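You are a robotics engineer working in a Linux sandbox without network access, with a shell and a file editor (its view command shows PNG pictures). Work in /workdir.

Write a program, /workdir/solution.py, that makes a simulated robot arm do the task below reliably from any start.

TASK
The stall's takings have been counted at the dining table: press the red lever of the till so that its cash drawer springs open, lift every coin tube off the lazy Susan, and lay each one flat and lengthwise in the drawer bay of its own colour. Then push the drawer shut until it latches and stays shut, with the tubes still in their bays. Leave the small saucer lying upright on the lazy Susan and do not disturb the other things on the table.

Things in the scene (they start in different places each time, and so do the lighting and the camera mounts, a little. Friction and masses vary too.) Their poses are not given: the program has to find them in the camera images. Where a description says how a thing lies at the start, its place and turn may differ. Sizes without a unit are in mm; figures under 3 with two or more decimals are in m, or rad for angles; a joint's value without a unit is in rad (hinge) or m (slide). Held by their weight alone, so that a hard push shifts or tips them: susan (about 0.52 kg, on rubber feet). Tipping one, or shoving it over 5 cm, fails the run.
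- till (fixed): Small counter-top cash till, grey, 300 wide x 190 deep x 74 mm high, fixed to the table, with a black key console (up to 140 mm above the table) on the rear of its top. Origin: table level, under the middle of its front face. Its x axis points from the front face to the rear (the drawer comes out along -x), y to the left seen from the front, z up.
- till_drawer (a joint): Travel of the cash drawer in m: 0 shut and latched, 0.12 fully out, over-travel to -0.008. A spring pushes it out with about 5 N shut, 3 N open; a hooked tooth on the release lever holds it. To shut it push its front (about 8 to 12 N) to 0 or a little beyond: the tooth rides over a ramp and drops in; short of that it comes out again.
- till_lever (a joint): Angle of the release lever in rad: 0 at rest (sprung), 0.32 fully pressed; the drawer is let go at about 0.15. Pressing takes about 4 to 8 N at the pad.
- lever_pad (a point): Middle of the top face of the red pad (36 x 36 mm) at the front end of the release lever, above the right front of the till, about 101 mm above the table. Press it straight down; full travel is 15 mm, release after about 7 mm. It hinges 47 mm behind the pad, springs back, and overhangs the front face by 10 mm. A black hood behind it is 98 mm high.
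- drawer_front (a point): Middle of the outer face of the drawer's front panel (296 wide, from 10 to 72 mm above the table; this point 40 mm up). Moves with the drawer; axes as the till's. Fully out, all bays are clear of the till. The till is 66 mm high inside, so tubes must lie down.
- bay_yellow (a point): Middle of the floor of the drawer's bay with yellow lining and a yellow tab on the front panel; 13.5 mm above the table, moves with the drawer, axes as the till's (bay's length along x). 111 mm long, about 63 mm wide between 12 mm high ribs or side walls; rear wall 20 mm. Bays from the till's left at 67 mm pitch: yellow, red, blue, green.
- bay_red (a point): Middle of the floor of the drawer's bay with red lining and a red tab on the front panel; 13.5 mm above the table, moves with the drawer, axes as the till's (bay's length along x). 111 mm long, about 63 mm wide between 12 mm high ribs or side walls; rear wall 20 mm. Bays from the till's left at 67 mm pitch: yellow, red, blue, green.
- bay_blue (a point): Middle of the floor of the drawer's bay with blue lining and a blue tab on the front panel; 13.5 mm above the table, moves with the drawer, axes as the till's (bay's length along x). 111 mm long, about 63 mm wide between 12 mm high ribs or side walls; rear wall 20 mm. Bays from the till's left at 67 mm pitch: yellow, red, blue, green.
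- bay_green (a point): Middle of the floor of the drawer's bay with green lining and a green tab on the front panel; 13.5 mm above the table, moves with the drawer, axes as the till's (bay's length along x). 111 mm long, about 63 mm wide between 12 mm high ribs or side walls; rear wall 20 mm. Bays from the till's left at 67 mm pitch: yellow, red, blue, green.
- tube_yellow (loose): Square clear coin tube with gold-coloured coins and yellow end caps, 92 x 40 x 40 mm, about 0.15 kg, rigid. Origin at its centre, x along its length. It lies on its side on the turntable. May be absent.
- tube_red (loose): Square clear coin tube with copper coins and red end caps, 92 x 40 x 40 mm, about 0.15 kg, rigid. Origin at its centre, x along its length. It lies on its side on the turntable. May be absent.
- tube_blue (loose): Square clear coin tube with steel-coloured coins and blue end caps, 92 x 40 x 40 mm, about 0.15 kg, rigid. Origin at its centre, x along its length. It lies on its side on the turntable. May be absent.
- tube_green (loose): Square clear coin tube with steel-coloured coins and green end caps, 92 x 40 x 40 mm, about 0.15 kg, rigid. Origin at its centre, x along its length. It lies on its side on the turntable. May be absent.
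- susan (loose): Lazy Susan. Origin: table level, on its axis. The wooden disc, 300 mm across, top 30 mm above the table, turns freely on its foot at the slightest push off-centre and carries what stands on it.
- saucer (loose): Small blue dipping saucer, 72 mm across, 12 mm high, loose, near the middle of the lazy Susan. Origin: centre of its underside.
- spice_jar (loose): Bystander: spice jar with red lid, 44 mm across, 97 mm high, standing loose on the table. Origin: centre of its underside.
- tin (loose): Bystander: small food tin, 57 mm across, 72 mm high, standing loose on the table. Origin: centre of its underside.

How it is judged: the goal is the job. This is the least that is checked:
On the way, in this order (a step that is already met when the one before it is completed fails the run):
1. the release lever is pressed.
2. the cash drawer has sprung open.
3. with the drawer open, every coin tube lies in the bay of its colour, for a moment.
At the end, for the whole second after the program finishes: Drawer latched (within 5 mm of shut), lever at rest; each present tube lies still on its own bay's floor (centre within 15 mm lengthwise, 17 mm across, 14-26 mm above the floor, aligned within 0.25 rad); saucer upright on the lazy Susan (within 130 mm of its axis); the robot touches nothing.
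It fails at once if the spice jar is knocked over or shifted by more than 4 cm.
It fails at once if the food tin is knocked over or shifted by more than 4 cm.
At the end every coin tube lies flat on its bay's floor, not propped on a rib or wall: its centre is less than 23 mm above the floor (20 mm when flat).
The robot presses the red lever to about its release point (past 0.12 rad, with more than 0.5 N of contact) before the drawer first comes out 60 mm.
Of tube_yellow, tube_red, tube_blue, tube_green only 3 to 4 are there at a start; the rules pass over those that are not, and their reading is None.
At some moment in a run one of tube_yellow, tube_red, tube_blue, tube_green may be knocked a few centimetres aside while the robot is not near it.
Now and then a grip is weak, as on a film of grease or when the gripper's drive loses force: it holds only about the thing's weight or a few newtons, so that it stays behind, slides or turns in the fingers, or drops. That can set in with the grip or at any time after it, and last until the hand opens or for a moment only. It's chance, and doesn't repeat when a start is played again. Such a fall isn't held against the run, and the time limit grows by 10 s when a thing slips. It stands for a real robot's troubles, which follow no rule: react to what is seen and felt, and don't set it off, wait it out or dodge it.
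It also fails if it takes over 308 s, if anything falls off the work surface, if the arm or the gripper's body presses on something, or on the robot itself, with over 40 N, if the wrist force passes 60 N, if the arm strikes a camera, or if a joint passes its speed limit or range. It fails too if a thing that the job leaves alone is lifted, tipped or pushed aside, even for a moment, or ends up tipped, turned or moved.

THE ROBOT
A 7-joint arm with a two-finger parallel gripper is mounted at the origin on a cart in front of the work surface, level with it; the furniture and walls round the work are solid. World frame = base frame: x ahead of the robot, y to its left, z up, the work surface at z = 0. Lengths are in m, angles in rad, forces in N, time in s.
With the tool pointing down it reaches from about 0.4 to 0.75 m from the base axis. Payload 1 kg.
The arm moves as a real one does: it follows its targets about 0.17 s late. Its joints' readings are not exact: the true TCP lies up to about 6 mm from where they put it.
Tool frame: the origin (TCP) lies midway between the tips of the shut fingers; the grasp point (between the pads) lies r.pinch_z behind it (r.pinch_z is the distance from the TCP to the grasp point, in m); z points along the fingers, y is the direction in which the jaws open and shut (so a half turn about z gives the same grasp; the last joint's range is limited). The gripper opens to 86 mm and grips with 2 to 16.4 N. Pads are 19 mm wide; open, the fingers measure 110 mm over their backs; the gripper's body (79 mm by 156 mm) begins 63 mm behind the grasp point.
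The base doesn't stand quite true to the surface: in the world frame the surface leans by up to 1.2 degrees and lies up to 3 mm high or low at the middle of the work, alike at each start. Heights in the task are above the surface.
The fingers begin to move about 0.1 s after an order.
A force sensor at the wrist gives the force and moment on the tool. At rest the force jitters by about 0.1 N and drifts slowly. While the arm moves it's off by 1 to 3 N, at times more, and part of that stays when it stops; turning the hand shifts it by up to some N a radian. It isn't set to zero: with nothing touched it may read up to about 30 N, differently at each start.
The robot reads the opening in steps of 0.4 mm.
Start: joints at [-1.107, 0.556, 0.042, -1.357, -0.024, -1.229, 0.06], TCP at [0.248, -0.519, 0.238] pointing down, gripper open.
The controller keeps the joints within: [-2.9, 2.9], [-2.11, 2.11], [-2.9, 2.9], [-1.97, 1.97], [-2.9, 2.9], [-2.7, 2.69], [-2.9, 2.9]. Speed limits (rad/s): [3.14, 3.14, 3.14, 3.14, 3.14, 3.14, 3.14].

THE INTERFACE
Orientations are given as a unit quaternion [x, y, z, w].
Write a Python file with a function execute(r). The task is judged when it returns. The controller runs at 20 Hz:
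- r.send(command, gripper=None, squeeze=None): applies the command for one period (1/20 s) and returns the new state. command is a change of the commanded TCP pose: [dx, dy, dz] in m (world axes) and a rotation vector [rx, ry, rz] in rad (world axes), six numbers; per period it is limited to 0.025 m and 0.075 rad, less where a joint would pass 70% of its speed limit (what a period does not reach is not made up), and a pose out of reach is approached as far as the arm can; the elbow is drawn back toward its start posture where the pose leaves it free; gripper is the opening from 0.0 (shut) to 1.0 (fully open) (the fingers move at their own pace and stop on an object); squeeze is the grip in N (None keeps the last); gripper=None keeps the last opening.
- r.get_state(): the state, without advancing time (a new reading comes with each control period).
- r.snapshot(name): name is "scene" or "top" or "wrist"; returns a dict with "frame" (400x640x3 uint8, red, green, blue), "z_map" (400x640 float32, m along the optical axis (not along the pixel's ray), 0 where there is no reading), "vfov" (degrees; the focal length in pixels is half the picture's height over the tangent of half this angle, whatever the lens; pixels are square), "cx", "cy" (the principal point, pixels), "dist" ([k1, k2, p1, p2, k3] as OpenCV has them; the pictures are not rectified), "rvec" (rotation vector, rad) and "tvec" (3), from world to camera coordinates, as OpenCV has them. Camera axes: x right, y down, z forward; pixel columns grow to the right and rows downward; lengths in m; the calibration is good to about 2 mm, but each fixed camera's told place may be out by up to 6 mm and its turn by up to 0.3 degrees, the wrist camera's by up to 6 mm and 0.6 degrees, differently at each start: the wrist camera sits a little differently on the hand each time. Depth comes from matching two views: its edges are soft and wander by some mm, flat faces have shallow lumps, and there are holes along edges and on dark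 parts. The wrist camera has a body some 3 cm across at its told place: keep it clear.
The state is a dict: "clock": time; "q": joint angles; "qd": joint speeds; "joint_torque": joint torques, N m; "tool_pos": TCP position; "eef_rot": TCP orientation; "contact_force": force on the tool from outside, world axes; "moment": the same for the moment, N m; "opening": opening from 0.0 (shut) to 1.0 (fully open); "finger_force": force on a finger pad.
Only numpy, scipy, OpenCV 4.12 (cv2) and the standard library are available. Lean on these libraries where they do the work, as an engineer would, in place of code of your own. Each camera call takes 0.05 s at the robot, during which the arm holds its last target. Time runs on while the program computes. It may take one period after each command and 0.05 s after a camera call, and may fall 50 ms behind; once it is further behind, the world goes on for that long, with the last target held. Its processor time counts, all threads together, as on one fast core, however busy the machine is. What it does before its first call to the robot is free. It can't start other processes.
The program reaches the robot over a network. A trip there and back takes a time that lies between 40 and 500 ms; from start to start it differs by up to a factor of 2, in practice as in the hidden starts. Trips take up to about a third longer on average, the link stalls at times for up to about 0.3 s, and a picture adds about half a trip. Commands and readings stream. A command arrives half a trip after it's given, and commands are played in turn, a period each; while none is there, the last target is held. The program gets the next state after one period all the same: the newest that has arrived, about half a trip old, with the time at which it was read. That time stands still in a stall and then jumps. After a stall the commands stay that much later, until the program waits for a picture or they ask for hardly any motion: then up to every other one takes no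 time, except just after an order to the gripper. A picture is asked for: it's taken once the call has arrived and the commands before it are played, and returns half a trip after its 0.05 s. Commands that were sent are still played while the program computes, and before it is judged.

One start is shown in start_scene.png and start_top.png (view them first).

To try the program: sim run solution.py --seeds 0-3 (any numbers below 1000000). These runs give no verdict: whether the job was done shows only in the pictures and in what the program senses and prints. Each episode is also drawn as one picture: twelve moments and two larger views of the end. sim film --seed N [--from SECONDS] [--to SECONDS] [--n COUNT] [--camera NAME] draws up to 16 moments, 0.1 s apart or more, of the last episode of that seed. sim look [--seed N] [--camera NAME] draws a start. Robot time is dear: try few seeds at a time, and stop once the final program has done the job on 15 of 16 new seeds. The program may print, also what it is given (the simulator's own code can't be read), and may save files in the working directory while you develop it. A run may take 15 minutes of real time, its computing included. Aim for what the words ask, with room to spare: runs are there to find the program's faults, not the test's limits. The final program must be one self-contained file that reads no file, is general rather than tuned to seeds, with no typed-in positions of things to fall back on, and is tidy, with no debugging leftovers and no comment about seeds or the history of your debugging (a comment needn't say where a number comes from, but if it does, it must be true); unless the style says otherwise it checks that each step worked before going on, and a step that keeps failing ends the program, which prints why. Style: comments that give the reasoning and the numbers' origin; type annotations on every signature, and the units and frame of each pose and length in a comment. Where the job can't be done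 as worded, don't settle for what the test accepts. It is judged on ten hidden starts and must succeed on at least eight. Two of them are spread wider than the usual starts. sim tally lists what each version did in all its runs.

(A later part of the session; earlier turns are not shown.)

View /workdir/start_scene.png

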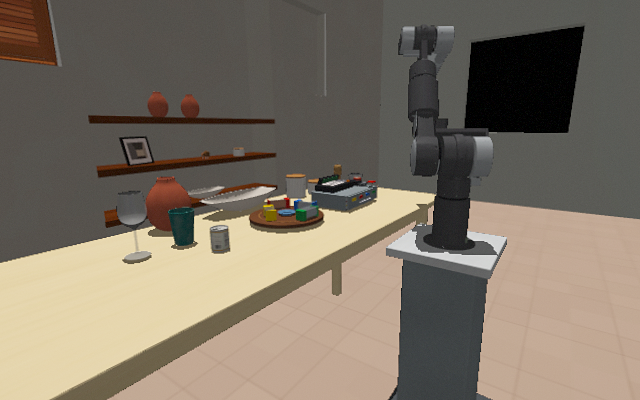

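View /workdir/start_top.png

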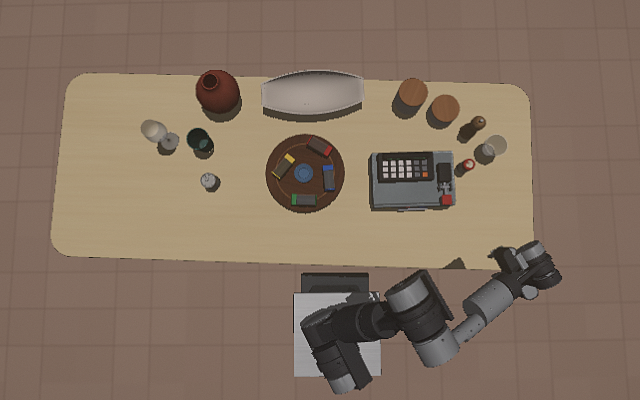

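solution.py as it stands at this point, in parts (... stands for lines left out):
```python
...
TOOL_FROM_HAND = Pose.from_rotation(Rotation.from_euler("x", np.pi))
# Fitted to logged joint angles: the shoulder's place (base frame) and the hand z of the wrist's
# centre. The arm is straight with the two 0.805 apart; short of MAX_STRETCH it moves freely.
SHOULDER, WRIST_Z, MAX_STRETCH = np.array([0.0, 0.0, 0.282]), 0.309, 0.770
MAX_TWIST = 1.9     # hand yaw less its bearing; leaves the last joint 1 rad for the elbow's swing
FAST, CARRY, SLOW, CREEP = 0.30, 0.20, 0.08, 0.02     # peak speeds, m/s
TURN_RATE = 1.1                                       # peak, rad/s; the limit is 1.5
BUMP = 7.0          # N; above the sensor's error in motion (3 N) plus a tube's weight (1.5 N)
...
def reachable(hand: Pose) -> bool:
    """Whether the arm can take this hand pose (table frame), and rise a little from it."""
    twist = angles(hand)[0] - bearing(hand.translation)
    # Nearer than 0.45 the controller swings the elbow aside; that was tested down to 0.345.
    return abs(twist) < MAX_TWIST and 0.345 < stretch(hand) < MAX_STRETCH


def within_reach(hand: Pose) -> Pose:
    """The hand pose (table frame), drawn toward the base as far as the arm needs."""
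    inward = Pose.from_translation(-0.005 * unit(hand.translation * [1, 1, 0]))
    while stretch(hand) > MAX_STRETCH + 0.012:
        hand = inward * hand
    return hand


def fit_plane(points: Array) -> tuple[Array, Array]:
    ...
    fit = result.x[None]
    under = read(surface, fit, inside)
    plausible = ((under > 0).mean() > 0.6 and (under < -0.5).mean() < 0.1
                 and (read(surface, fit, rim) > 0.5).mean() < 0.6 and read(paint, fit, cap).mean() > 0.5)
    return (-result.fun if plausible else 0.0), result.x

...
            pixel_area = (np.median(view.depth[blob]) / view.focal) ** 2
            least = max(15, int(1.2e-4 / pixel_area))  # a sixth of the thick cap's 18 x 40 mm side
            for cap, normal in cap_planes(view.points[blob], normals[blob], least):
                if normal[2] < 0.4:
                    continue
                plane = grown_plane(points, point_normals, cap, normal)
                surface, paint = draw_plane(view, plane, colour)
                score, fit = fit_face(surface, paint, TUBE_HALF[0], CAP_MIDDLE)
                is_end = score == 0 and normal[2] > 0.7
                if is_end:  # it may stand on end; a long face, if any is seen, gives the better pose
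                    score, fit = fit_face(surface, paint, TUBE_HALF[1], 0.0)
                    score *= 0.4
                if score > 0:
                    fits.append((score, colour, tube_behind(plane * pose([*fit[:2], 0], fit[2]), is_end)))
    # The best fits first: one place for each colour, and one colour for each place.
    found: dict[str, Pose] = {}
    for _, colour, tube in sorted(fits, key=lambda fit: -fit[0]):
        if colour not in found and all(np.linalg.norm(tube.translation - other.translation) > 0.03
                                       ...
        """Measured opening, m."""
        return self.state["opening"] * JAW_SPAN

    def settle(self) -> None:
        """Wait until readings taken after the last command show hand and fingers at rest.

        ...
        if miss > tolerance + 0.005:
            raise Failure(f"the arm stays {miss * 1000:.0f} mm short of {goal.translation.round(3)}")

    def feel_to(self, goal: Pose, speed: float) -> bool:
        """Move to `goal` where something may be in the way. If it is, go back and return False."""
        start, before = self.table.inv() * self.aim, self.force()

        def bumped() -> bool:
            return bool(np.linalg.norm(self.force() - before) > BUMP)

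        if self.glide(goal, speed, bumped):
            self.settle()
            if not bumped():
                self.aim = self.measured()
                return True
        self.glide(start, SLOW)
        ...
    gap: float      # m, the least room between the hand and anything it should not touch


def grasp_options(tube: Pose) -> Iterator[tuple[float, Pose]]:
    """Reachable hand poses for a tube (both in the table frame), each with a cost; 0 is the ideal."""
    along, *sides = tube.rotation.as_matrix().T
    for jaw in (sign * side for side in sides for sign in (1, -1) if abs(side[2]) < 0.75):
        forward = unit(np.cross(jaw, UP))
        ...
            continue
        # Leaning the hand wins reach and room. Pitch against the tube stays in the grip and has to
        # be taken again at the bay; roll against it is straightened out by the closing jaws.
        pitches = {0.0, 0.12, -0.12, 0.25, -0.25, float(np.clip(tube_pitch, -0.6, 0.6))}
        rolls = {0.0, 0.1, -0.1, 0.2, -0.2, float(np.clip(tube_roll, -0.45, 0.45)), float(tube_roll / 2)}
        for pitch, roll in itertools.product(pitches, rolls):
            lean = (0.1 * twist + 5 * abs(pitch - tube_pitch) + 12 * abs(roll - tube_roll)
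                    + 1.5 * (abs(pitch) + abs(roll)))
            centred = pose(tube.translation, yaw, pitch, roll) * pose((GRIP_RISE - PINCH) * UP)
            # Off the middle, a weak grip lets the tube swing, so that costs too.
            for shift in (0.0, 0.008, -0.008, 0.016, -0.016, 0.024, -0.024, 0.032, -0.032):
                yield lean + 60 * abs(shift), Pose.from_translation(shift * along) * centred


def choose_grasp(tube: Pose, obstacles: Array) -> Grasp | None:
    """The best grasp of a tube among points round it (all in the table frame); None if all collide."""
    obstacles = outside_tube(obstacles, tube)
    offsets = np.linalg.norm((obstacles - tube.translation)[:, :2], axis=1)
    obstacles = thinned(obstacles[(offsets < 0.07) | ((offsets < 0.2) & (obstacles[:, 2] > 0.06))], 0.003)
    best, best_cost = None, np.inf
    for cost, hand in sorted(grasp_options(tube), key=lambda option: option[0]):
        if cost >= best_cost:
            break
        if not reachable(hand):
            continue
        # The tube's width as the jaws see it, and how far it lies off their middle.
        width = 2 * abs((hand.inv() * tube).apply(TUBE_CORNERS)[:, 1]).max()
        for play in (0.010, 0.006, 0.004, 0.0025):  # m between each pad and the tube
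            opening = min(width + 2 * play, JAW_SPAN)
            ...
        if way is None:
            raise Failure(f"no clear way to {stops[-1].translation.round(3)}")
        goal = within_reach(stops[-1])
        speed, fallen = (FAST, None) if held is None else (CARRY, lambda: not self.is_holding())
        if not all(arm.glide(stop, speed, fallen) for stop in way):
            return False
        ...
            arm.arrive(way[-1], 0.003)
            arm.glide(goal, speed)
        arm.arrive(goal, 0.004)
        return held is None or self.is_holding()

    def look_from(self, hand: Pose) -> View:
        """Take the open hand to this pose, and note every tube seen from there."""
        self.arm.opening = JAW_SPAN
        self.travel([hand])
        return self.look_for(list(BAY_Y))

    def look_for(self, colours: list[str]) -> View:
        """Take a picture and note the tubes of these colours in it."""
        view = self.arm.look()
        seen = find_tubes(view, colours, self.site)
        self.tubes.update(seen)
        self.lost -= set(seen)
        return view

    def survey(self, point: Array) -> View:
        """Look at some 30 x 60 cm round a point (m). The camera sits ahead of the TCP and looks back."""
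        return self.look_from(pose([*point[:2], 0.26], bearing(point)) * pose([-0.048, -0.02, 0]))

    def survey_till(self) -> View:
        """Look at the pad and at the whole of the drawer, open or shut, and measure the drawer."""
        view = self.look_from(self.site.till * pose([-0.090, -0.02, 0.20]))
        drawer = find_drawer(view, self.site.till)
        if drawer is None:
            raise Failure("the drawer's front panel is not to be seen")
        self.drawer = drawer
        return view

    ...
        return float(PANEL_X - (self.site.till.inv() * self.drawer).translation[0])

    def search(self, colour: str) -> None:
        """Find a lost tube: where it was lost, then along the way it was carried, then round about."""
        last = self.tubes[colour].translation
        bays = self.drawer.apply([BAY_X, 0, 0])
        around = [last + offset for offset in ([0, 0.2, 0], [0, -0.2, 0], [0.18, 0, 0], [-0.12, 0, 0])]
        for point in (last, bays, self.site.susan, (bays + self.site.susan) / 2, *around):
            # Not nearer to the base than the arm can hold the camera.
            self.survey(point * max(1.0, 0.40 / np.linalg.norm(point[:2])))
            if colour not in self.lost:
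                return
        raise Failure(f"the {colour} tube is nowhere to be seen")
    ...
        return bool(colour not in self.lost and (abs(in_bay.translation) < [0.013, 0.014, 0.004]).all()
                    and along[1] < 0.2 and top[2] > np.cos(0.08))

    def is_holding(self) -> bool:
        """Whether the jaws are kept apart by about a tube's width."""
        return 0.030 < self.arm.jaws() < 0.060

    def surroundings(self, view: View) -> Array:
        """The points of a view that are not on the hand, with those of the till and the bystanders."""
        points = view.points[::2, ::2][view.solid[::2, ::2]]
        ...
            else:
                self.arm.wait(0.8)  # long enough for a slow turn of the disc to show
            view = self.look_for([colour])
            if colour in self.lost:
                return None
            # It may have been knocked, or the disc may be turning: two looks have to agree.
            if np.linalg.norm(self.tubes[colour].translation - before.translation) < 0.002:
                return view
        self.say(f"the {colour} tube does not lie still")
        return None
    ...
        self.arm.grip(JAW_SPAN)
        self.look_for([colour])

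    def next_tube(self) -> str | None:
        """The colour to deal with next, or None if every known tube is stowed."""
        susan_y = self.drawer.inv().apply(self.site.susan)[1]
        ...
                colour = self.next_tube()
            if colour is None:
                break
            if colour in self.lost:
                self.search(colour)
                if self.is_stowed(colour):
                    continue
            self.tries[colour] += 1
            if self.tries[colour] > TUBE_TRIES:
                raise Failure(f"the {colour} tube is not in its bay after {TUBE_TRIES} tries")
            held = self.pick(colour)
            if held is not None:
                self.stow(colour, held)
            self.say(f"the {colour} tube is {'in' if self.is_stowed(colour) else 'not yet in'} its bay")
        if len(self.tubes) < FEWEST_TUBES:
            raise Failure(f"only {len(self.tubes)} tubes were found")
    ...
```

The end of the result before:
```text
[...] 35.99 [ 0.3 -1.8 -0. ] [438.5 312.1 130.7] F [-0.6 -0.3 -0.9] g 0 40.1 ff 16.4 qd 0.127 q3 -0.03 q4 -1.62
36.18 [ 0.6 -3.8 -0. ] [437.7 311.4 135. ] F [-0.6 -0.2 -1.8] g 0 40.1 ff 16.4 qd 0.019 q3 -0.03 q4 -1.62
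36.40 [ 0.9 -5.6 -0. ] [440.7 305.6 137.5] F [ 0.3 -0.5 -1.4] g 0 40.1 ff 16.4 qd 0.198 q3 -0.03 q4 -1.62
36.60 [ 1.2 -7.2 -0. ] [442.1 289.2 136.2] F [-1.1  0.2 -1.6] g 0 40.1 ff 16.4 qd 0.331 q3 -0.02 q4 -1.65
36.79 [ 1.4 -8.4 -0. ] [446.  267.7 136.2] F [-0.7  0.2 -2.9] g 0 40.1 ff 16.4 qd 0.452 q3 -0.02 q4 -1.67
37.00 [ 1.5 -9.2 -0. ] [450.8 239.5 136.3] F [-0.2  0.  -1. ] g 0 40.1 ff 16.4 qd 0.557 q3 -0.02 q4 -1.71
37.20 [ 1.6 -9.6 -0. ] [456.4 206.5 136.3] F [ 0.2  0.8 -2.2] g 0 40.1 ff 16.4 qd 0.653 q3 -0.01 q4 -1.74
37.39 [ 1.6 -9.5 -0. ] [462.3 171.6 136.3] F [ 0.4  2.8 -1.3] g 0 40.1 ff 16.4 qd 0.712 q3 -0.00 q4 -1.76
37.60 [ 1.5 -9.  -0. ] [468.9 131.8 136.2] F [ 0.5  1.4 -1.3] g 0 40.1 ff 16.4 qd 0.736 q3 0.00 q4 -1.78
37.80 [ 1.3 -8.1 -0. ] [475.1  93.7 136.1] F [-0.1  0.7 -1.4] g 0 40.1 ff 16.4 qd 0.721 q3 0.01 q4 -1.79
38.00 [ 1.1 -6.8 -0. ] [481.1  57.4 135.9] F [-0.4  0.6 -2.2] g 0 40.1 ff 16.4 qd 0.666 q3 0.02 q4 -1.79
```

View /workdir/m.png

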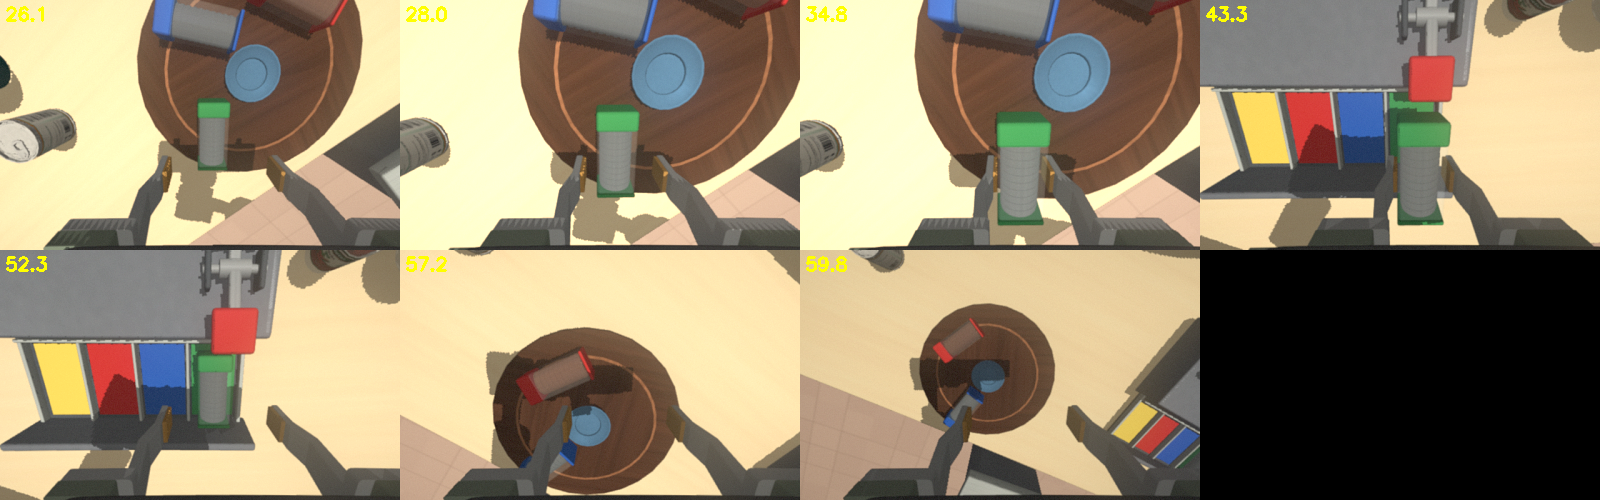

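```bash
cd /workdir; python3 - <<'E'
exec(open('ed.py').read())
# reach
rep('''SHOULDER, WRIST_Z, MAX_STRETCH = np.array([0.0, 0.0, 0.282]), 0.309, 0.770
''','''SHOULDER, WRIST_Z, MAX_STRETCH = np.array([0.0, 0.0, 0.282]), 0.309, 0.770
MIN_STRETCH = 0.345  # nearer than 0.45 the controller swings the elbow aside; tested down to here
''')
rep('''    # Nearer than 0.45 the controller swings the elbow aside; that was tested down to 0.345.
    return abs(twist) < MAX_TWIST and 0.345 < stretch(hand) < MAX_STRETCH
''','''    return abs(twist) < MAX_TWIST and MIN_STRETCH < stretch(hand) < MAX_STRETCH
''')
rep('''    """The hand pose (table frame), drawn toward the base as far as the arm needs."""
    inward = Pose.from_translation(-0.005 * unit(hand.translation * [1, 1, 0]))
    while stretch(hand) > MAX_STRETCH + 0.012:
        hand = inward * hand
    return hand
''','''    """The hand pose (table frame), moved toward or away from the base as far as the arm needs."""
    outward = Pose.from_translation(0.005 * unit(hand.apply(WRIST_Z * UP) * [1, 1, 0]))
    while stretch(hand) > MAX_STRETCH + 0.012:
        hand = outward.inv() * hand
    while stretch(hand) < MIN_STRETCH + 0.012:
        hand = outward * hand
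    return hand
''')
# faces
rep('''and read(paint, fit, cap).mean() > 0.5)''','''and read(paint, fit, cap).mean() > 0.65)''')
rep('''                if normal[2] < 0.4:
                    continue
''','')
rep('''                is_end = score == 0 and normal[2] > 0.7
                if is_end:  # it may stand on end; a long face, if any is seen, gives the better pose
                    score, fit = fit_face(surface, paint, TUBE_HALF[1], 0.0)
                    score *= 0.4
                if score > 0:
                    fits.append((score, colour, tube_behind(plane * pose([*fit[:2], 0], fit[2]), is_end)))
''','''                is_end = score == 0 and normal[2] > 0.7
                if is_end:  # it may stand on end; a long face, if any is seen, gives the better pose
                    score, fit = fit_face(surface, paint, TUBE_HALF[1], 0.0)
                    score *= 0.4
                tube = tube_behind(plane * pose([*fit[:2], 0], fit[2]), is_end)
                if score > 0 and underside(tube) > -0.006:  # no tube reaches into the table
                    fits.append((score, colour, tube))
''')
# feel_to
rep('''    def feel_to(self, goal: Pose, speed: float) -> bool:
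        """Move to `goal` where something may be in the way. If it is, go back and return False."""
        start, before = self.table.inv() * self.aim, self.force()

        def bumped() -> bool:
            return bool(np.linalg.norm(self.force() - before) > BUMP)

        if self.glide(goal, speed, bumped):
            self.settle()
            if not bumped():
''','''    def feel_to(self, goal: Pose, speed: float) -> bool:
        """Move to `goal` (`speed` in m/s). On a bump, or if a held tube is lost, go back and return False."""
        start, before, was_holding = self.table.inv() * self.aim, self.force(), self.is_holding()

        def trouble() -> bool:
            return bool(np.linalg.norm(self.force() - before) > BUMP) or (was_holding and not self.is_holding())

        if self.glide(goal, speed, trouble):
            self.settle()
            if not trouble():
''')
rep('''    def settle(self) -> None:''','''    def is_holding(self) -> bool:
        """Whether the jaws, told to shut, are kept apart by about a tube's width."""
        return self.opening == 0 and 0.034 < self.jaws() < 0.060

    def settle(self) -> None:''')
rep('''    def is_holding(self) -> bool:
        """Whether the jaws are kept apart by about a tube's width."""
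        return 0.030 < self.arm.jaws() < 0.060

''','')
rep("lambda: not self.is_holding())","lambda: not arm.is_holding())")
rep("return held is None or self.is_holding()","return held is None or arm.is_holding()")
# grasp lean
rep('''def grasp_options(tube: Pose) -> Iterator[tuple[float, Pose]]:
    """Reachable hand poses for a tube (both in the table frame), each with a cost; 0 is the ideal."""
''','''def grasp_options(tube: Pose, lean: float) -> Iterator[tuple[float, Pose]]:
    """Hand poses for a tube (both in the table frame), each with a cost; the lower the better.

    `lean` is the pitch (rad) that the hand should have once the tube lies flat in its bay.
    """
''')
rep('''        pitches = {0.0, 0.12, -0.12, 0.25, -0.25, float(np.clip(tube_pitch, -0.6, 0.6))}
''','''        pitches = {0.0, 0.12, -0.12, 0.25, -0.25, float(np.clip(tube_pitch + lean, -0.6, 0.6))}
''')
rep('''            lean = (0.1 * twist + 5 * abs(pitch - tube_pitch) + 12 * abs(roll - tube_roll)
''','''            cost = (0.1 * twist + 5 * abs(pitch - tube_pitch - lean) + 12 * abs(roll - tube_roll)
''')
rep("yield lean + 60","yield cost + 60")
rep('''def choose_grasp(tube: Pose, obstacles: Array) -> Grasp | None:''','''def choose_grasp(tube: Pose, lean: float, obstacles: Array) -> Grasp | None:''')
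rep("sorted(grasp_options(tube), key","sorted(grasp_options(tube, lean), key")
rep("        # The tube's width as the jaws see it, and how far it lies off their middle.\n","        # Wider than 40 mm if the hand is rolled against the tube.\n")
rep("        if not reachable(hand):\n            continue\n","        if not reachable(hand) or hand.translation[2] < 0.010:\n            continue\n")

a=s.index("    def look_from(self");b=s.index("    def survey_till")
s=s[:a]+'''    def look_for(self, colours: list[str]) -> View:
        """Take a picture and note the tubes of these colours in it."""
        view = self.arm.look()
        seen = find_tubes(view, colours, self.site)
        self.tubes.update(seen)
        self.lost -= set(seen)
        return view

    def look_from(self, hand: Pose) -> View:
        """Take the open hand to this pose, and note the tubes seen from there."""
        self.arm.opening = JAW_SPAN
        self.travel([hand])
        return self.look_for(self.unstowed())

    def survey(self, point: Array) -> View:
        """Look at some 30 x 60 cm round a point (m). The camera sits ahead of the TCP and looks back."""
        return self.look_from(pose([*point[:2], 0.26], bearing(point)) * pose([-0.048, -0.02, 0]))

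'''+s[b:]
rep('''        """Find a lost tube: where it was lost, then along the way it was carried, then round about."""
        last = self.tubes[colour].translation
        bays = self.drawer.apply([BAY_X, 0, 0])
        around = [last + offset for offset in ([0, 0.2, 0], [0, -0.2, 0], [0.18, 0, 0], [-0.12, 0, 0])]
        for point in (last, bays, self.site.susan, (bays + self.site.susan) / 2, *around):
            # Not nearer to the base than the arm can hold the camera.
            self.survey(point * max(1.0, 0.40 / np.linalg.norm(point[:2])))
            if colour not in self.lost:
''','''        """Find a lost tube: where it was lost, then along the way it was carried, then round about."""
        last, susan, bays = self.tubes[colour].translation, self.site.susan, self.drawer.apply([BAY_X, 0, 0])
        first = susan if self.site.over_susan(last[None])[0] else last  # the disc may have taken it round
        around = [last + offset for offset in ([0, 0.2, 0], [0, -0.2, 0], [0.18, 0, 0], [-0.12, 0, 0])]
        for point in (first, bays, (bays + susan) / 2, susan, *around):
            self.survey(point)
            if colour not in self.lost:
''')

a=s.index("    def surroundings(self");b=s.index("    def next_tube")
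s=s[:a]+'''    def unstowed(self) -> list[str]:
        """The colours worth looking for. A stowed tube is not: a glimpse from afar could only mislead."""
        return [colour for colour in BAY_Y if colour not in self.tubes or not self.is_stowed(colour)]

    def surroundings(self, view: View) -> Array:
        """The points of a view that are not on the hand, with those of the till and the bystanders."""
        points = view.points[::2, ::2][view.solid[::2, ::2]]
        x, y, z = self.arm.hand().inv().apply(points).T
        on_hand = (abs(y) < 0.09) & (((abs(x) < 0.02) & (z > -0.006)) | ((abs(x) < 0.07) & (z > 0.06)))
        return np.vstack([points[~on_hand], self.site.obstacles()])

    def look_at_held(self, colour: str) -> tuple[View, Pose | None]:
        """A picture, and the tube's pose in the hand frame; None unless it is seen between the pads."""
        view = self.arm.look()
        tube = find_tubes(view, [colour], self.site).get(colour)
        if tube is None:
            return view, None
        self.tubes[colour] = tube
        seen = self.arm.hand().inv() * tube
        if not self.arm.is_holding() or abs(seen.translation[1]) > 0.01:
            return view, None
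        # The pads keep it square to the jaws, so it can only have slid or pitched.
        along = seen.rotation.as_matrix()[:, 0]
        return view, pose(seen.translation, pitch=-np.arctan(along[2] / along[0]))

    def close_look(self, colour: str) -> View | None:
        """Measure a tube from just above, once it lies still. None if it is not there."""
        for _ in range(8):
            before = self.tubes[colour]
            yaw = angles(min(grasp_options(before, 0.0), key=lambda option: option[0])[1])[0]
            top = before.apply(TUBE_CORNERS)[:, 2].max()
            hover = within_reach(pose([*before.translation[:2], top + 0.065], yaw))
            self.arm.opening = JAW_SPAN
            if separation(hover, self.arm.hand()) > 0.015:
                self.travel([hover])
            else:
                self.arm.wait(0.8)  # long enough for a slow turn of the disc to show
            self.lost.add(colour)
            view = self.look_for(self.unstowed())
            if colour in self.lost:
                return None
            # It may have been knocked, or the disc may be turning: two looks have to agree.
            if np.linalg.norm(self.tubes[colour].translation - before.translation) < 0.003:
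                return view
        self.say(f"the {colour} tube does not lie still")
        return None

    def let_go(self) -> None:
        """Open just enough to miss a neighbouring tube, draw the fingers back along themselves, and open."""
        arm = self.arm
        arm.grip(max(arm.jaws(), 2 * TUBE_HALF[1]) + 0.009)
        arm.glide(within_reach(arm.hand() * pose(0.07 * UP)), CARRY)
        arm.grip(JAW_SPAN)

    def reach_for(self, colour: str, grasp: Grasp) -> bool:
        """Bring the open fingers down either side of a tube. False if that had to be broken off."""
        arm, tube = self.arm, self.tubes[colour]
        # Hand z of the tube's top: the first thing that a badly placed finger would land on.
        top = (grasp.hand.inv() * tube).apply(TUBE_CORNERS)[:, 2].max()
        arm.opening = grasp.opening
        high, above = (grasp.hand * pose((top + height) * UP) for height in (0.055, 0.012))
        if (arm.hand().inv() * high).rotation.magnitude() > 0.06:
            self.travel([high])
        arm.glide(above, CARRY)
        arm.arrive(above)
        # A last look: it cancels what error is left, and shows if the disc has crept on meanwhile.
        self.look_for([colour])
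        drift = Pose.from_translation(self.tubes[colour].translation - tube.translation)
        size = np.linalg.norm(drift.translation)
        if size < 0.005:
            hand = drift * grasp.hand
            if size > grasp.gap / 3:
                arm.glide(drift * above, SLOW)
                arm.arrive(drift * above, 0.001)
            if arm.feel_to(hand * pose((top - 0.004) * UP), SLOW / 2) and arm.feel_to(hand, SLOW / 2):
                return True
        self.say(f"the {colour} tube has moved, or something is in the fingers' way")
        arm.glide(within_reach(high), SLOW)
        arm.settle()
        return False

    def pick(self, colour: str, view: View) -> Pose | None:
        """Grip a tube seen in `view` and lift it a little. Returns its pose in the hand frame, or None."""
        arm = self.arm
        # A bay very close to the base is reached with the hand leaning back, which needs the same
        # lean in the grip. More than 0.12 rad would bring the gripper's body on to the lever's pad.
        lean = float(np.clip((MIN_STRETCH + 0.035 - stretch(self.bay(colour))) / WRIST_Z, 0.0, 0.12))
        grasp = choose_grasp(self.tubes[colour], lean, self.surroundings(view))
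        if grasp is None:
            self.say(f"no room for the fingers round the {colour} tube")
            return None
        if not self.reach_for(colour, grasp):
            return None
        # Any sideways nudge sets the disc turning, so the jaws close and the tube leaves it gently.
        hand, tube, lift = arm.hand(), self.tubes[colour], 0.025
        for opening in np.arange(grasp.opening, 2 * TUBE_HALF[1] - 0.004, -0.0015):
            arm.opening = opening
            arm.step()
        arm.grip(0.0)
        arm.glide(raised(hand, 0.004), CREEP / 2)
        # Only a short lift at first, so that a tube the grip cannot hold has not far to fall.
        arm.glide(raised(hand, lift), SLOW)
        arm.settle()
        held = self.look_at_held(colour)[1]
        risen = self.tubes[colour].translation[2] - tube.translation[2]
        if held is not None and risen > lift - 0.006 and arm.state["finger_force"] > SQUEEZE / 2:
            return held
        self.say(f"the grip on the {colour} tube is weak: taking it afresh")
        if held is not None:
            room = np.clip(underside(self.tubes[colour]) - underside(tube) - 0.001, 0.0, lift)
            arm.feel_to(raised(hand, lift - room), CREEP)
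        self.let_go()
        return None

    def carry(self, colour: str, held: Pose, stops: list[Pose]) -> bool:
        """Carry a tube (`held`, hand frame) over `stops`, whatever their heights. False if it fell."""
        stops = [raised(stop, CARRY_HEIGHT - underside(stop * held)) for stop in stops]
        if self.travel(stops, colour, held):
            return True
        self.say(f"dropped the {colour} tube")
        self.tubes[colour] = self.arm.hand() * held
        self.lost.add(colour)
        self.arm.grip(JAW_SPAN)
        return False

    def set_down(self, colour: str, held: Pose, hand: Pose) -> None:
        """Lower a tube (`held`, hand frame) from carrying height to its place, where the hand is at `hand`."""
        arm, floor = self.arm, underside(hand * held)
        start = raised(hand, PANEL_TOP + 0.010 - floor)
        arm.glide(start, SLOW)
        arm.arrive(start)
        # It halts with the tube 4 mm below the panel's top, and again with the fingertips 3 mm below
        # where the tube's top would be if it had fallen out meanwhile. From there it creeps.
        overlap = (hand * held).apply(TUBE_CORNERS)[:, 2].max() - hand.translation[2]
        rises = [PANEL_TOP - 0.004 - floor, float(np.clip(overlap - 0.003, 0.010, 0.045))]
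        if arm.is_holding() and all(arm.feel_to(raised(hand, rise), SLOW) for rise in rises):
            arm.feel_to(raised(hand, 0.001), CREEP)  # a bump here is the floor, or a rib: seen below
        elif arm.is_holding():
            self.say(f"the {colour} tube met something on the way down")
            arm.glide(raised(hand, CARRY_HEIGHT - floor), SLOW)
            arm.settle()
            return
        else:
            self.say(f"dropped the {colour} tube over its place")
        self.let_go()
        self.tubes[colour] = hand * held
        self.lost.add(colour)
        self.look_for([colour])

    def fits_bay(self, colour: str, held: Pose, obstacles: Array) -> bool:
        """Whether hand and tube (`held`, hand frame) can go down into the bay among `obstacles`."""
        bay = self.bay(colour)
        hand = bay * held.inv()
        obstacles = obstacles[obstacles[:, 2] > BAY_FLOOR + 0.006]
        return (reachable(hand) and abs(angles(hand)[1]) < 0.45 and hand.translation[2] > BAY_FLOOR + 0.006
                and clearance(obstacles, bay, column_round(TUBE_CORNERS)) > 0.002
                and clearance(obstacles, hand, hand_columns(0.049)) > 0.001)  # as open as let_go has it

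    def stow(self, colour: str, held: Pose) -> None:
        """Take a tube (`held`, hand frame) to its bay and lay it in. If it cannot go in, it stays in hand."""
        if not self.fits_bay(colour, held, self.obstacles(but=colour)):
            return
        # Come in from the side, already lengthwise: a tube that falls then lands on the table or
        # along the bays, and not across the panel or on the till. Keeping 5 mm to the front of the
        # bays' middles lets it pass the lever's pad low down.
        side = self.drawer.inv().apply(self.arm.hand().translation)[1]
        ys = [np.sign(side) * 0.21, BAY_Y[colour]] if abs(side) > 0.20 else [BAY_Y[colour]]
        if not self.carry(colour, held, [self.drawer * pose([BAY_X - 0.005, y, 0]) * held.inv() for y in ys]):
            return
        view, now = self.look_at_held(colour)
        drawer = find_drawer(view, self.site.till)
        if drawer is not None and separation(drawer, self.drawer) < 0.02:
            self.drawer = drawer
        if now is not None and self.fits_bay(colour, now, outside_tube(self.surroundings(view), self.tubes[colour])):
            self.set_down(colour, now, self.bay(colour) * now.inv())

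    def parking_place(self, colour: str, held: Pose) -> Pose:
        """The nearest hand pose that lays a tube (`held`, hand frame) on bare table, as flat as it can."""
        obstacles, spots = self.obstacles(but=colour), self.site.free_spots
        # With 0.6 rad at the grip and 0.6 here, even a tube that stood on end topples on to its side.
        pitch = float(np.clip(-angles(held)[1], -0.6, 0.6))
        columns = np.vstack([hand_columns(JAW_SPAN), column_round(held.apply(TUBE_CORNERS))])
        spots = spots[abs(np.linalg.norm(spots, axis=1) - 0.55) < 0.13]  # where it is easy to take again
        for spot in spots[np.argsort(np.linalg.norm(spots - self.arm.hand().translation, axis=1))]:
            for twist in (0.0, 1.0, -1.0):
                hand = pose(spot, bearing(spot) + twist, pitch)
                hand = raised(hand, max(-underside(hand * held), 0.010))
                if (stretch(hand) > 0.42 and reachable(raised(hand, CARRY_HEIGHT))
                        and clearance(obstacles, hand, columns) > 0.02):
                    return hand
        raise Failure(f"there is no room on the table to lay the {colour} tube down")

    def park(self, colour: str, held: Pose) -> None:
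        """Lay a tube (`held`, hand frame, when last seen) on the table, to take it afresh."""
        self.say(f"the {colour} tube cannot go into its bay as it is held: laying it on the table")
        for _ in range(TRIES):
            now = self.look_at_held(colour)[1]
            held = held if now is None else now
            if not self.carry(colour, held, [hand := self.parking_place(colour, held)]):
                return
            now = self.look_at_held(colour)[1]
            if now is None or separation(now, held) < 0.003:  # else it has slipped further: plan again
                self.set_down(colour, held, hand)
            if not self.arm.is_holding():
                return
        raise Failure(f"the {colour} tube cannot be laid down")

    def attempt(self, colour: str) -> None:
        """One try at getting a tube into its bay; it ends with the hand empty."""
        if colour in self.lost:
            self.search(colour)
        view = None if self.is_stowed(colour) else self.close_look(colour)
        if view is None or self.is_stowed(colour):  # a dropped tube may have landed well
            return
        held = self.pick(colour, view)
        if held is not None:
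            self.stow(colour, held)
            if self.arm.is_holding():
                self.park(colour, held)

'''+s[b:]
rep('''            if colour in self.lost:
                self.search(colour)
                if self.is_stowed(colour):
                    continue
''','')
rep('''            held = self.pick(colour)
            if held is not None:
                self.stow(colour, held)
            self.say(''','''            self.attempt(colour)
            self.say(''')
save()
h=open('harness.txt').read()
h=h.replace("def cg(t,o):\n        g=oc(t,o)","def cg(t,l,o):\n        g=oc(t,l,o)")
h=h.replace("            st=r.send(c,gripper=gripper","            if hook: gripper,squeeze=hook[0](gripper,squeeze)\n            st=r.send(c,gripper=gripper").replace("snaps=[];log=[]","snaps=[];log=[];hook=[]")
h=h.replace("    tag=hashlib.md5(str(np.round(snaps[0]['tvec'],4)).encode()).hexdigest()[:5]\n    print('log',tag)\n    pickle.dump((log,snaps),open(f'd/{tag}.pkl','wb'))\n","    dump()\n")
h=h.replace("    class W:","""    def dump():
        tag=hashlib.md5(str(np.round(snaps[0]['tvec'],4)).encode()).hexdigest()[:5]
        print('log',tag);pickle.dump((log,snaps),open(f'd/{tag}.pkl','wb'))
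    class W:""").replace("log.append((c,gripper,st));return st","log.append((c,gripper,st))\n            if st['clock']>300: raise RuntimeError('time')\n            return st")
open('harness.txt','w').write(h)
E
cat > inj.txt <<'E'
    # drop injection: each entry = condition on the tube position in the drawer frame
    import random
    rnd=random.Random(int(abs(r.get_state()['contact_force'][0])*10))
    plan=[];cool=[0];ph=['']
    def wrap(n):
        f=getattr(Job,n)
        def g(self,*a,**k):
            ph.append(n)
            try: return f(self,*a,**k)
            finally: ph.pop()
        setattr(Job,n,g)
    for n in('carry','set_down','pick'): wrap(n)
    kinds=KINDS;rnd.shuffle(kinds);seen=set()
    def hk(g,sq):
        if cool[0]>0:
            cool[0]-=1;return max(g,.56),sq
        if not J or not hasattr(J[0],'tries') or not kinds or not J[0].arm.is_holding(): return g,sq
        j=J[0];x,y,z=j.drawer.inv().apply(j.arm.hand().translation);k=kinds[0]
        on=j.site.over_susan(j.arm.hand().translation[None])[0]
        rim=np.linalg.norm(j.arm.hand().translation[:2]-j.site.susan[:2])
        fire={'susan':ph[-1]=='carry' and on and z>.1,'rim':ph[-1]=='carry' and .135<rim<.16,'table':ph[-1]=='carry' and rim>.22 and abs(y)>.2,
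              'wall':ph[-1]=='carry' and .13<abs(y)<.165,'rib':ph[-1]=='carry' and .06<abs(y)<.1,'mid':ph[-1]=='carry' and abs(y)<.03,'down':ph[-1]=='set_down' and z<.08,'lift':ph[-1]=='pick' and z>.052}[k]
        if fire: print('  INJECT',k,round(j.arm.state['clock'],1));kinds.pop(0);cool[0]=4
        return g,sq
    hook.append(hk)
E
mk(){ python3 - "$1" <<'E'
import sys
open('devi.py','w').write(open('solution.py').read()+open('harness.txt').read().replace('    #INJECT\n',open('inj.txt').read().replace('KINDS',repr(sys.argv[1].split(',')))))
E
}; declare -f mk > mk.sh; mk rib,rim,down; time sim run devi.py --seeds 5,7,8,9
```

```text
seed 5: stopped at 246.47 s: the program stopped with an error, or used up its computing time (246.47 s, 5.98 s of it while the program computed)
  peaks (forces smoothed over 0.04 s; joint_speed as a share of its limit): {'wrist_N': 11.75, 'joint_speed': 0.51}
  printed:
    Traceback (most recent call last):
      File "/workdir/devi.py", line 1279, in execute
        dump()
        ~~~~^^
      File "/workdir/devi.py", line 1218, in dump
        print('log',tag);pickle.dump((log,snaps),open(f'd/{tag}.pkl','wb'))
                         ~~~~~~~~~~~^^^^^^^^^^^^^^^^^^^^^^^^^^^^^^^^^^^^^^^
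    OSError: [Errno 27] File too large
    cam [ 4.4 -2.  -2. ] delay 0.3 till [ 0.415 -0.245  0.   ] 0.0 susan [0.55 0.24 0.  ]
       7.8 s  tubes on the lazy Susan: blue, red, green
      21.8 s  pressed the lever: the drawer is 120 mm out
        grasp [0.59  0.297 0.05 ] [-1.94 -0.   -0.  ] hand [1.2 0.  0. ] shift 0 open 60 gap 10.0 stretch 0.667
        held [ 1.3 -0.2  2.8] -0.002 40.1 16.3
      INJECT rib 41.0
      41.8 s  dropped the green tube
      43.0 s  the green tube is not yet in its bay
      49.0 s  the green tube is not yet in its bay
        grasp [ 0.363 -0.281  0.033] [ 3.05 -0.01 -0.  ] hand [-0.09  0.01  0.  ] shift 0 open 60 gap 5.1 stretch 0.465
      58.0 s  the green tube has moved, or something is in the fingers' way
      59.6 s  the green tube is not yet in its bay
        grasp [ 0.363 -0.281  0.033] [ 3.05 -0.01  0.  ] hand [-0.1   0.01 -0.  ] shift 0 open 60 gap 5.3 stretch 0.464
      63.6 s  the green tube has moved, or something is in the fingers' way
      65.2 s  the green tube is not yet in its bay
        grasp [0.629 0.185 0.05 ] [-2.69 -0.   -0.  ] hand [0.46 0.   0.  ] shift 0 open 60 gap 10.0 stretch 0.66
        held [1.  0.1 2.2] 0.002 40.1 16.4
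      78.6 s  the blue tube cannot go into its bay as it is held: laying it on the table
        held [ 0.7 -0.4  2.3] 0.001 40.1 16.4
      INJECT rim 80.5
      81.9 s  dropped the blue tube
      82.9 s  the blue tube is not yet in its bay
        grasp [0.661 0.081 0.02 ] [-3.05 -0.01 -0.  ] hand [0.09 0.01 0.  ] shift 0 open 52 gap 6.0 stretch 0.669
        held [-0.2 -0.4  2. ] -0.003 40.1 16.4
      96.3 s  the blue tube cannot go into its bay as it is held: laying it on the table
        held [-0.1 -0.   2. ] -0.003 40.1 16.4
        held [-0.  -0.2  2. ] -0.003 40.1 16.4
      INJECT down 102.2
     105.0 s  dropped the blue tube over its place
     107.7 s  the blue tube is not yet in its bay
        grasp [0.503 0.145 0.05 ] [ 2.38 -0.    0.01] hand [-0.76  0.   -0.01] shift 0 open 60 gap 10.0 stretch 0.531
        held [0.4 0.1 2.3] 0.000 40.1 16.3
        held [0.4 0.4 2.5] 0.001 40.1 16.3
     132.2 s  the red tube is in its bay
        grasp [0.471 0.253 0.05 ] [2.84 0.01 0.  ] hand [-0.3  -0.01 -0.  ] shift 0 open 60 gap 6.0 stretch 0.538
        held [ 0.7 -0.2  2.9] -0.003 40.1 16.4
        held [ 0.6 -0.   3.1] -0.004 40.1 16.4
     161.2 s  the yellow tube is in its bay
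        grasp [ 0.363 -0.281  0.033] [ 3.05 -0.01  0.  ] hand [-0.1   0.01 -0.  ] shift 0 open 60 gap 5.6 stretch 0.464
        held [ 0.6 -0.   1.9] -0.002 40.1 16.3
        held [ 0.4 -0.   1.7] -0.002 40.1 16.3
     189.6 s  the green tube is in its bay
        grasp [0.671 0.032 0.02 ] [ 3.09 -0.   -0.  ] hand [-0.05  0.    0.  ] shift 0 open 60 gap 10.0 stretch 0.674
        held [-0.  -0.   1.9] -0.001 40.1 16.4
        held [0.  0.  2.1] -0.003 40.1 16.4
     222.6 s  the blue tube is in its bay
        in bay blue [-1.4  0.7 -0.4] 0.002 [-0.006 -0.   ]
        in bay red [-1.3 -0.6 -0.5] 0.0 [-0.003  0.001]
        in bay green [-0.9  1.7 -0.5] 0.0 [-0.008 -0.001]
        in bay yellow [-0.4 -1.5 -0.5] 0.006 [-0.    -0.001]
     246.4 s  pushed the drawer: it is 1 mm out
    Done: the tubes are in their bays and the drawer is latched.
    log e0e5c
seed 7: stopped at 265.63 s: the program stopped with an error, or used up its computing time (265.63 s, 7.42 s of it while the program computed)
  peaks (forces smoothed over 0.04 s; joint_speed as a share of its limit): {'wrist_N': 13.11, 'joint_speed': 0.27}
  printed:
    Traceback (most recent call last):
      File "/workdir/devi.py", line 1279, in execute
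        dump()
        ~~~~^^
      File "/workdir/devi.py", line 1218, in dump
        print('log',tag);pickle.dump((log,snaps),open(f'd/{tag}.pkl','wb'))
                         ~~~~~~~~~~~^^^^^^^^^^^^^^^^^^^^^^^^^^^^^^^^^^^^^^^
    OSError: [Errno 27] File too large
    cam [0.3 1.  1.9] delay 0.28 till [ 0.555 -0.245  0.   ] 0.0 susan [0.54 0.21 0.  ]
       7.4 s  tubes on the lazy Susan: green, red, blue
      20.5 s  pressed the lever: the drawer is 120 mm out
        grasp [0.544 0.299 0.05 ] [ 0.   -0.01 -0.  ] hand [ 0.   -0.01 -0.  ] shift 0 open 60 gap 10.0 stretch 0.624
        held [ 0.1 -0.7  2.3] -0.003 40.1 16.4
      INJECT rim 36.0
      36.6 s  dropped the green tube
      37.6 s  the green tube is not yet in its bay
        grasp [ 0.495 -0.006  0.02 ] [-0.1  -0.01  0.  ] hand [-0.1  -0.01  0.  ] shift 0 open 60 gap 10.0 stretch 0.495
        held [-0.1  0.   2.2] -0.003 40.1 16.4
      INJECT rib 53.7
      54.3 s  dropped the green tube
      55.2 s  the green tube is not yet in its bay
        grasp [ 0.503 -0.193  0.033] [-0.11 -0.01  0.  ] hand [-0.11 -0.01  0.  ] shift 0 open 60 gap 5.6 stretch 0.54
        held [-0.1 -0.2  2.3] -0.005 40.1 16.4
      69.7 s  the grip on the green tube is weak: taking it afresh
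      73.3 s  the green tube is not yet in its bay
        grasp [ 0.505 -0.192  0.033] [-0.1  -0.01 -0.  ] hand [-0.1  -0.01 -0.  ] shift 0 open 60 gap 6.2 stretch 0.541
      78.6 s  the green tube has moved, or something is in the fingers' way
      80.2 s  the green tube is not yet in its bay
        grasp [0.419 0.28  0.05 ] [-2. -0. -0.] hand [1.14 0.   0.  ] shift 0 open 60 gap 10.0 stretch 0.511
        held [1.4 0.  2.6] -0.003 40.1 16.4
        held [1.3 0.  2.7] -0.004 40.1 16.4
      INJECT down 104.0
     106.5 s  dropped the blue tube over its place
     109.1 s  the blue tube is in its bay
        grasp [0.567 0.297 0.05 ] [-0.69 -0.01 -0.  ] hand [-0.69 -0.01 -0.  ] shift 0 open 60 gap 10.0 stretch 0.643
        held [-0.4 -0.1  2.3] -0.002 40.1 16.4
     123.1 s  the red tube cannot go into its bay as it is held: laying it on the table
        held [-0.6 -0.1  2.3] -0.002 40.1 16.4
        held [-0.5 -0.   2.4] 0.000 40.1 16.4
     137.3 s  the red tube is not yet in its bay
        grasp [ 0.505 -0.192  0.033] [-0.1 -0.   0. ] hand [-0.1 -0.   0. ] shift 0 open 60 gap 5.9 stretch 0.542
        held [-0.2 -0.3  2.3] -0.008 40.1 16.4
     152.3 s  the grip on the green tube is weak: taking it afresh
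     156.2 s  the green tube is not yet in its bay
        grasp [0.46 0.43 0.02] [ 0.76 -0.01 -0.  ] hand [ 0.76 -0.01 -0.  ] shift 0 open 60 gap 10.0 stretch 0.629
        held False 0.4 0.0
     171.2 s  the grip on the red tube is weak: taking it afresh
     173.7 s  the red tube is not yet in its bay
        grasp [ 0.504 -0.192  0.033] [-0.11 -0.    0.  ] hand [-0.11 -0.    0.  ] shift 0 open 60 gap 6.3 stretch 0.542
        held [-0.2 -0.5  2.3] -0.008 40.1 16.4
     188.9 s  the grip on the green tube is weak: taking it afresh
     192.5 s  the green tube is not yet in its bay
        grasp [0.46 0.43 0.02] [ 0.76 -0.01  0.  ] hand [ 0.76 -0.01  0.  ] shift 0 open 60 gap 10.0 stretch 0.629
        held [ 0.8 -0.1  2.6] -0.004 40.1 16.4
     206.7 s  the red tube cannot go into its bay as it is held: laying it on the table
        held [ 0.8 -0.4  2.7] -0.004 40.1 16.4
        held [1.  0.1 3.1] -0.004 40.1 16.4
     220.4 s  the red tube is not yet in its bay
        grasp [ 0.507 -0.193  0.033] [-0.11 -0.    0.  ] hand [-0.11 -0.    0.  ] shift 0 open 60 gap 5.9 stretch 0.545
        held [-0.1 -0.2  2.2] -0.008 40.1 16.4
     236.2 s  the grip on the green tube is weak: taking it afresh
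     240.3 s  the green tube is not yet in its bay
        grasp [0.461 0.43  0.02 ] [ 0.75 -0.01  0.  ] hand [ 0.75 -0.01  0.  ] shift 0 open 60 gap 10.0 stretch 0.63
        held [ 0.6 -0.1  2.5] -0.003 40.1 16.4
     254.8 s  the red tube cannot go into its bay as it is held: laying it on the table
        held [0.4 0.1 2.5] -0.002 40.1 16.4
        held [ 0.7 -0.1  2.5] -0.003 40.1 16.4
     265.6 s  the red tube is not yet in its bay
    Gave up: the green tube is not in its bay after 7 tries.
    log b3f77
seed 8: ran (143.04 s, 4.25 s of it while the program computed)
  peaks (forces smoothed over 0.04 s; joint_speed as a share of its limit): {'wrist_N': 13.04, 'joint_speed': 0.28}
  printed:
    cam [-1.1  1.7  2.1] delay 0.3 till [0.53  0.266 0.   ] 0.1 susan [ 0.515 -0.235  0.   ]
       6.1 s  tubes on the lazy Susan: blue, green, yellow
      19.6 s  pressed the lever: the drawer is 119 mm out
        grasp [ 0.448 -0.176  0.05 ] [-0.46 -0.    0.01] hand [-0.46 -0.    0.01] shift 0 open 60 gap 10.0 stretch 0.485
        held [ 0.1 -0.5  2. ] -0.003 40.1 16.4
      INJECT rim 35.3
      36.0 s  dropped the yellow tube
      37.2 s  the yellow tube is not yet in its bay
        grasp [0.516 0.054 0.02 ] [-0.16 -0.01 -0.  ] hand [-0.16 -0.01  0.1 ] shift 0 open 64 gap 9.6 stretch 0.511
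        held [-0.1 -1.2  2.1] -0.002 41.5 16.0
        held [ 0.2 -1.2  2.1] -0.002 41.5 16.0
      INJECT down 60.3
      62.9 s  dropped the yellow tube over its place
      65.6 s  the yellow tube is in its bay
        grasp [ 0.572 -0.32   0.05 ] [ 0.83 -0.01 -0.  ] hand [ 0.83 -0.01 -0.  ] shift 0 open 60 gap 10.0 stretch 0.658
        held [ 0.1 -0.5  2.4] -0.001 40.1 16.4
      INJECT rib 84.2
      85.9 s  dropped the blue tube
      86.9 s  the blue tube is not yet in its bay
      90.0 s  the blue tube is in its bay
        grasp [ 0.469 -0.261  0.05 ] [-0.98 -0.01 -0.  ] hand [-0.98 -0.01 -0.  ] shift 0 open 60 gap 5.6 stretch 0.54
        held [ 0.3 -0.5  2.7] -0.001 40.1 16.4
        held [ 0.5 -0.8  2.8] -0.001 40.1 16.4
     117.3 s  the green tube is in its bay
        in bay blue [-9.5 -1.2 -0.4] -0.004 [-0.006  0.002]
        in bay green [-0.2  2.1 -0.5] 0.006 [-0.006  0.002]
        in bay yellow [-5.  -6.1 -0.4] 0.084 [-0.006 -0.002]
     141.4 s  pushed the drawer: it is 1 mm out
    Done: the tubes are in their bays and the drawer is latched.
    log 10c60
seed 9: ran (146.57 s, 4.37 s of it while the program computed)
  peaks (forces smoothed over 0.04 s; joint_speed as a share of its limit): {'wrist_N': 13.63, 'joint_speed': 0.31}
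  printed:
    cam [ 0.3 -3.   2. ] delay 0.29 till [ 0.53  -0.134  0.   ] 0.1 susan [0.47  0.275 0.   ]
       7.6 s  tubes on the lazy Susan: yellow, red, blue
      20.4 s  pressed the lever: the drawer is 120 mm out
        grasp [0.489 0.338 0.05 ] [ 1.39 -0.01  0.  ] hand [ 1.39 -0.01  0.  ] shift 0 open 60 gap 10.0 stretch 0.598
        held [0.5 0.2 2.6] -0.002 40.1 16.4
      INJECT rim 36.3
      37.1 s  dropped the blue tube
      38.2 s  the blue tube is not yet in its bay
        grasp [0.382 0.064 0.02 ] [-0.   -0.01 -0.  ] hand [-0.   -0.01 -0.  ] shift 0 open 60 gap 10.0 stretch 0.389
        held [-0.1  0.2  2.1] -0.002 40.4 16.3
      INJECT rib 59.4
      61.2 s  dropped the blue tube
      62.4 s  the blue tube is not yet in its bay
      65.6 s  the blue tube is in its bay
        grasp [0.403 0.333 0.05 ] [ 1.64 -0.01 -0.  ] hand [ 1.64 -0.01 -0.  ] shift 0 open 60 gap 10.0 stretch 0.527
        held [ 1.1 -0.1  2.8] -0.003 40.1 16.4
        held [ 1.  -0.1  2.8] -0.001 40.1 16.4
      INJECT down 89.2
      91.7 s  dropped the red tube over its place
      95.0 s  the red tube is in its bay
        grasp [0.518 0.205 0.05 ] [ 1.78 -0.01  0.  ] hand [ 1.78 -0.01  0.  ] shift 0 open 60 gap 10.0 stretch 0.562
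        held [-0.1  0.1  2.4] -0.002 40.1 16.4
        held [-0.1  0.1  2.6] 0.004 40.1 16.4
     121.2 s  the yellow tube is in its bay
        in bay yellow [ 0.5 -2.1 -0.3] -0.004 [-0.005 -0.001]
        in bay red [ -3.9 -10.1  -0.4] 0.001 [-0.006 -0.   ]
        in bay blue [ -9.1 -10.   -0.4] -0.004 [-0.006  0.   ]
     145.0 s  pushed the drawer: it is 2 mm out
    Done: the tubes are in their bays and the drawer is latched.
    log 2194b
seed 5 drawn, picture: /workdir/pics/film_25_5.png
seed 7 drawn, picture: /workdir/pics/film_25_7.png
seed 8 drawn, picture: /workdir/pics/film_25_8.png
seed 9 drawn, picture: /workdir/pics/film_25_9.png
4 run

real	3m15.405s
user	0m0.025s
sys	0m0.005s
```

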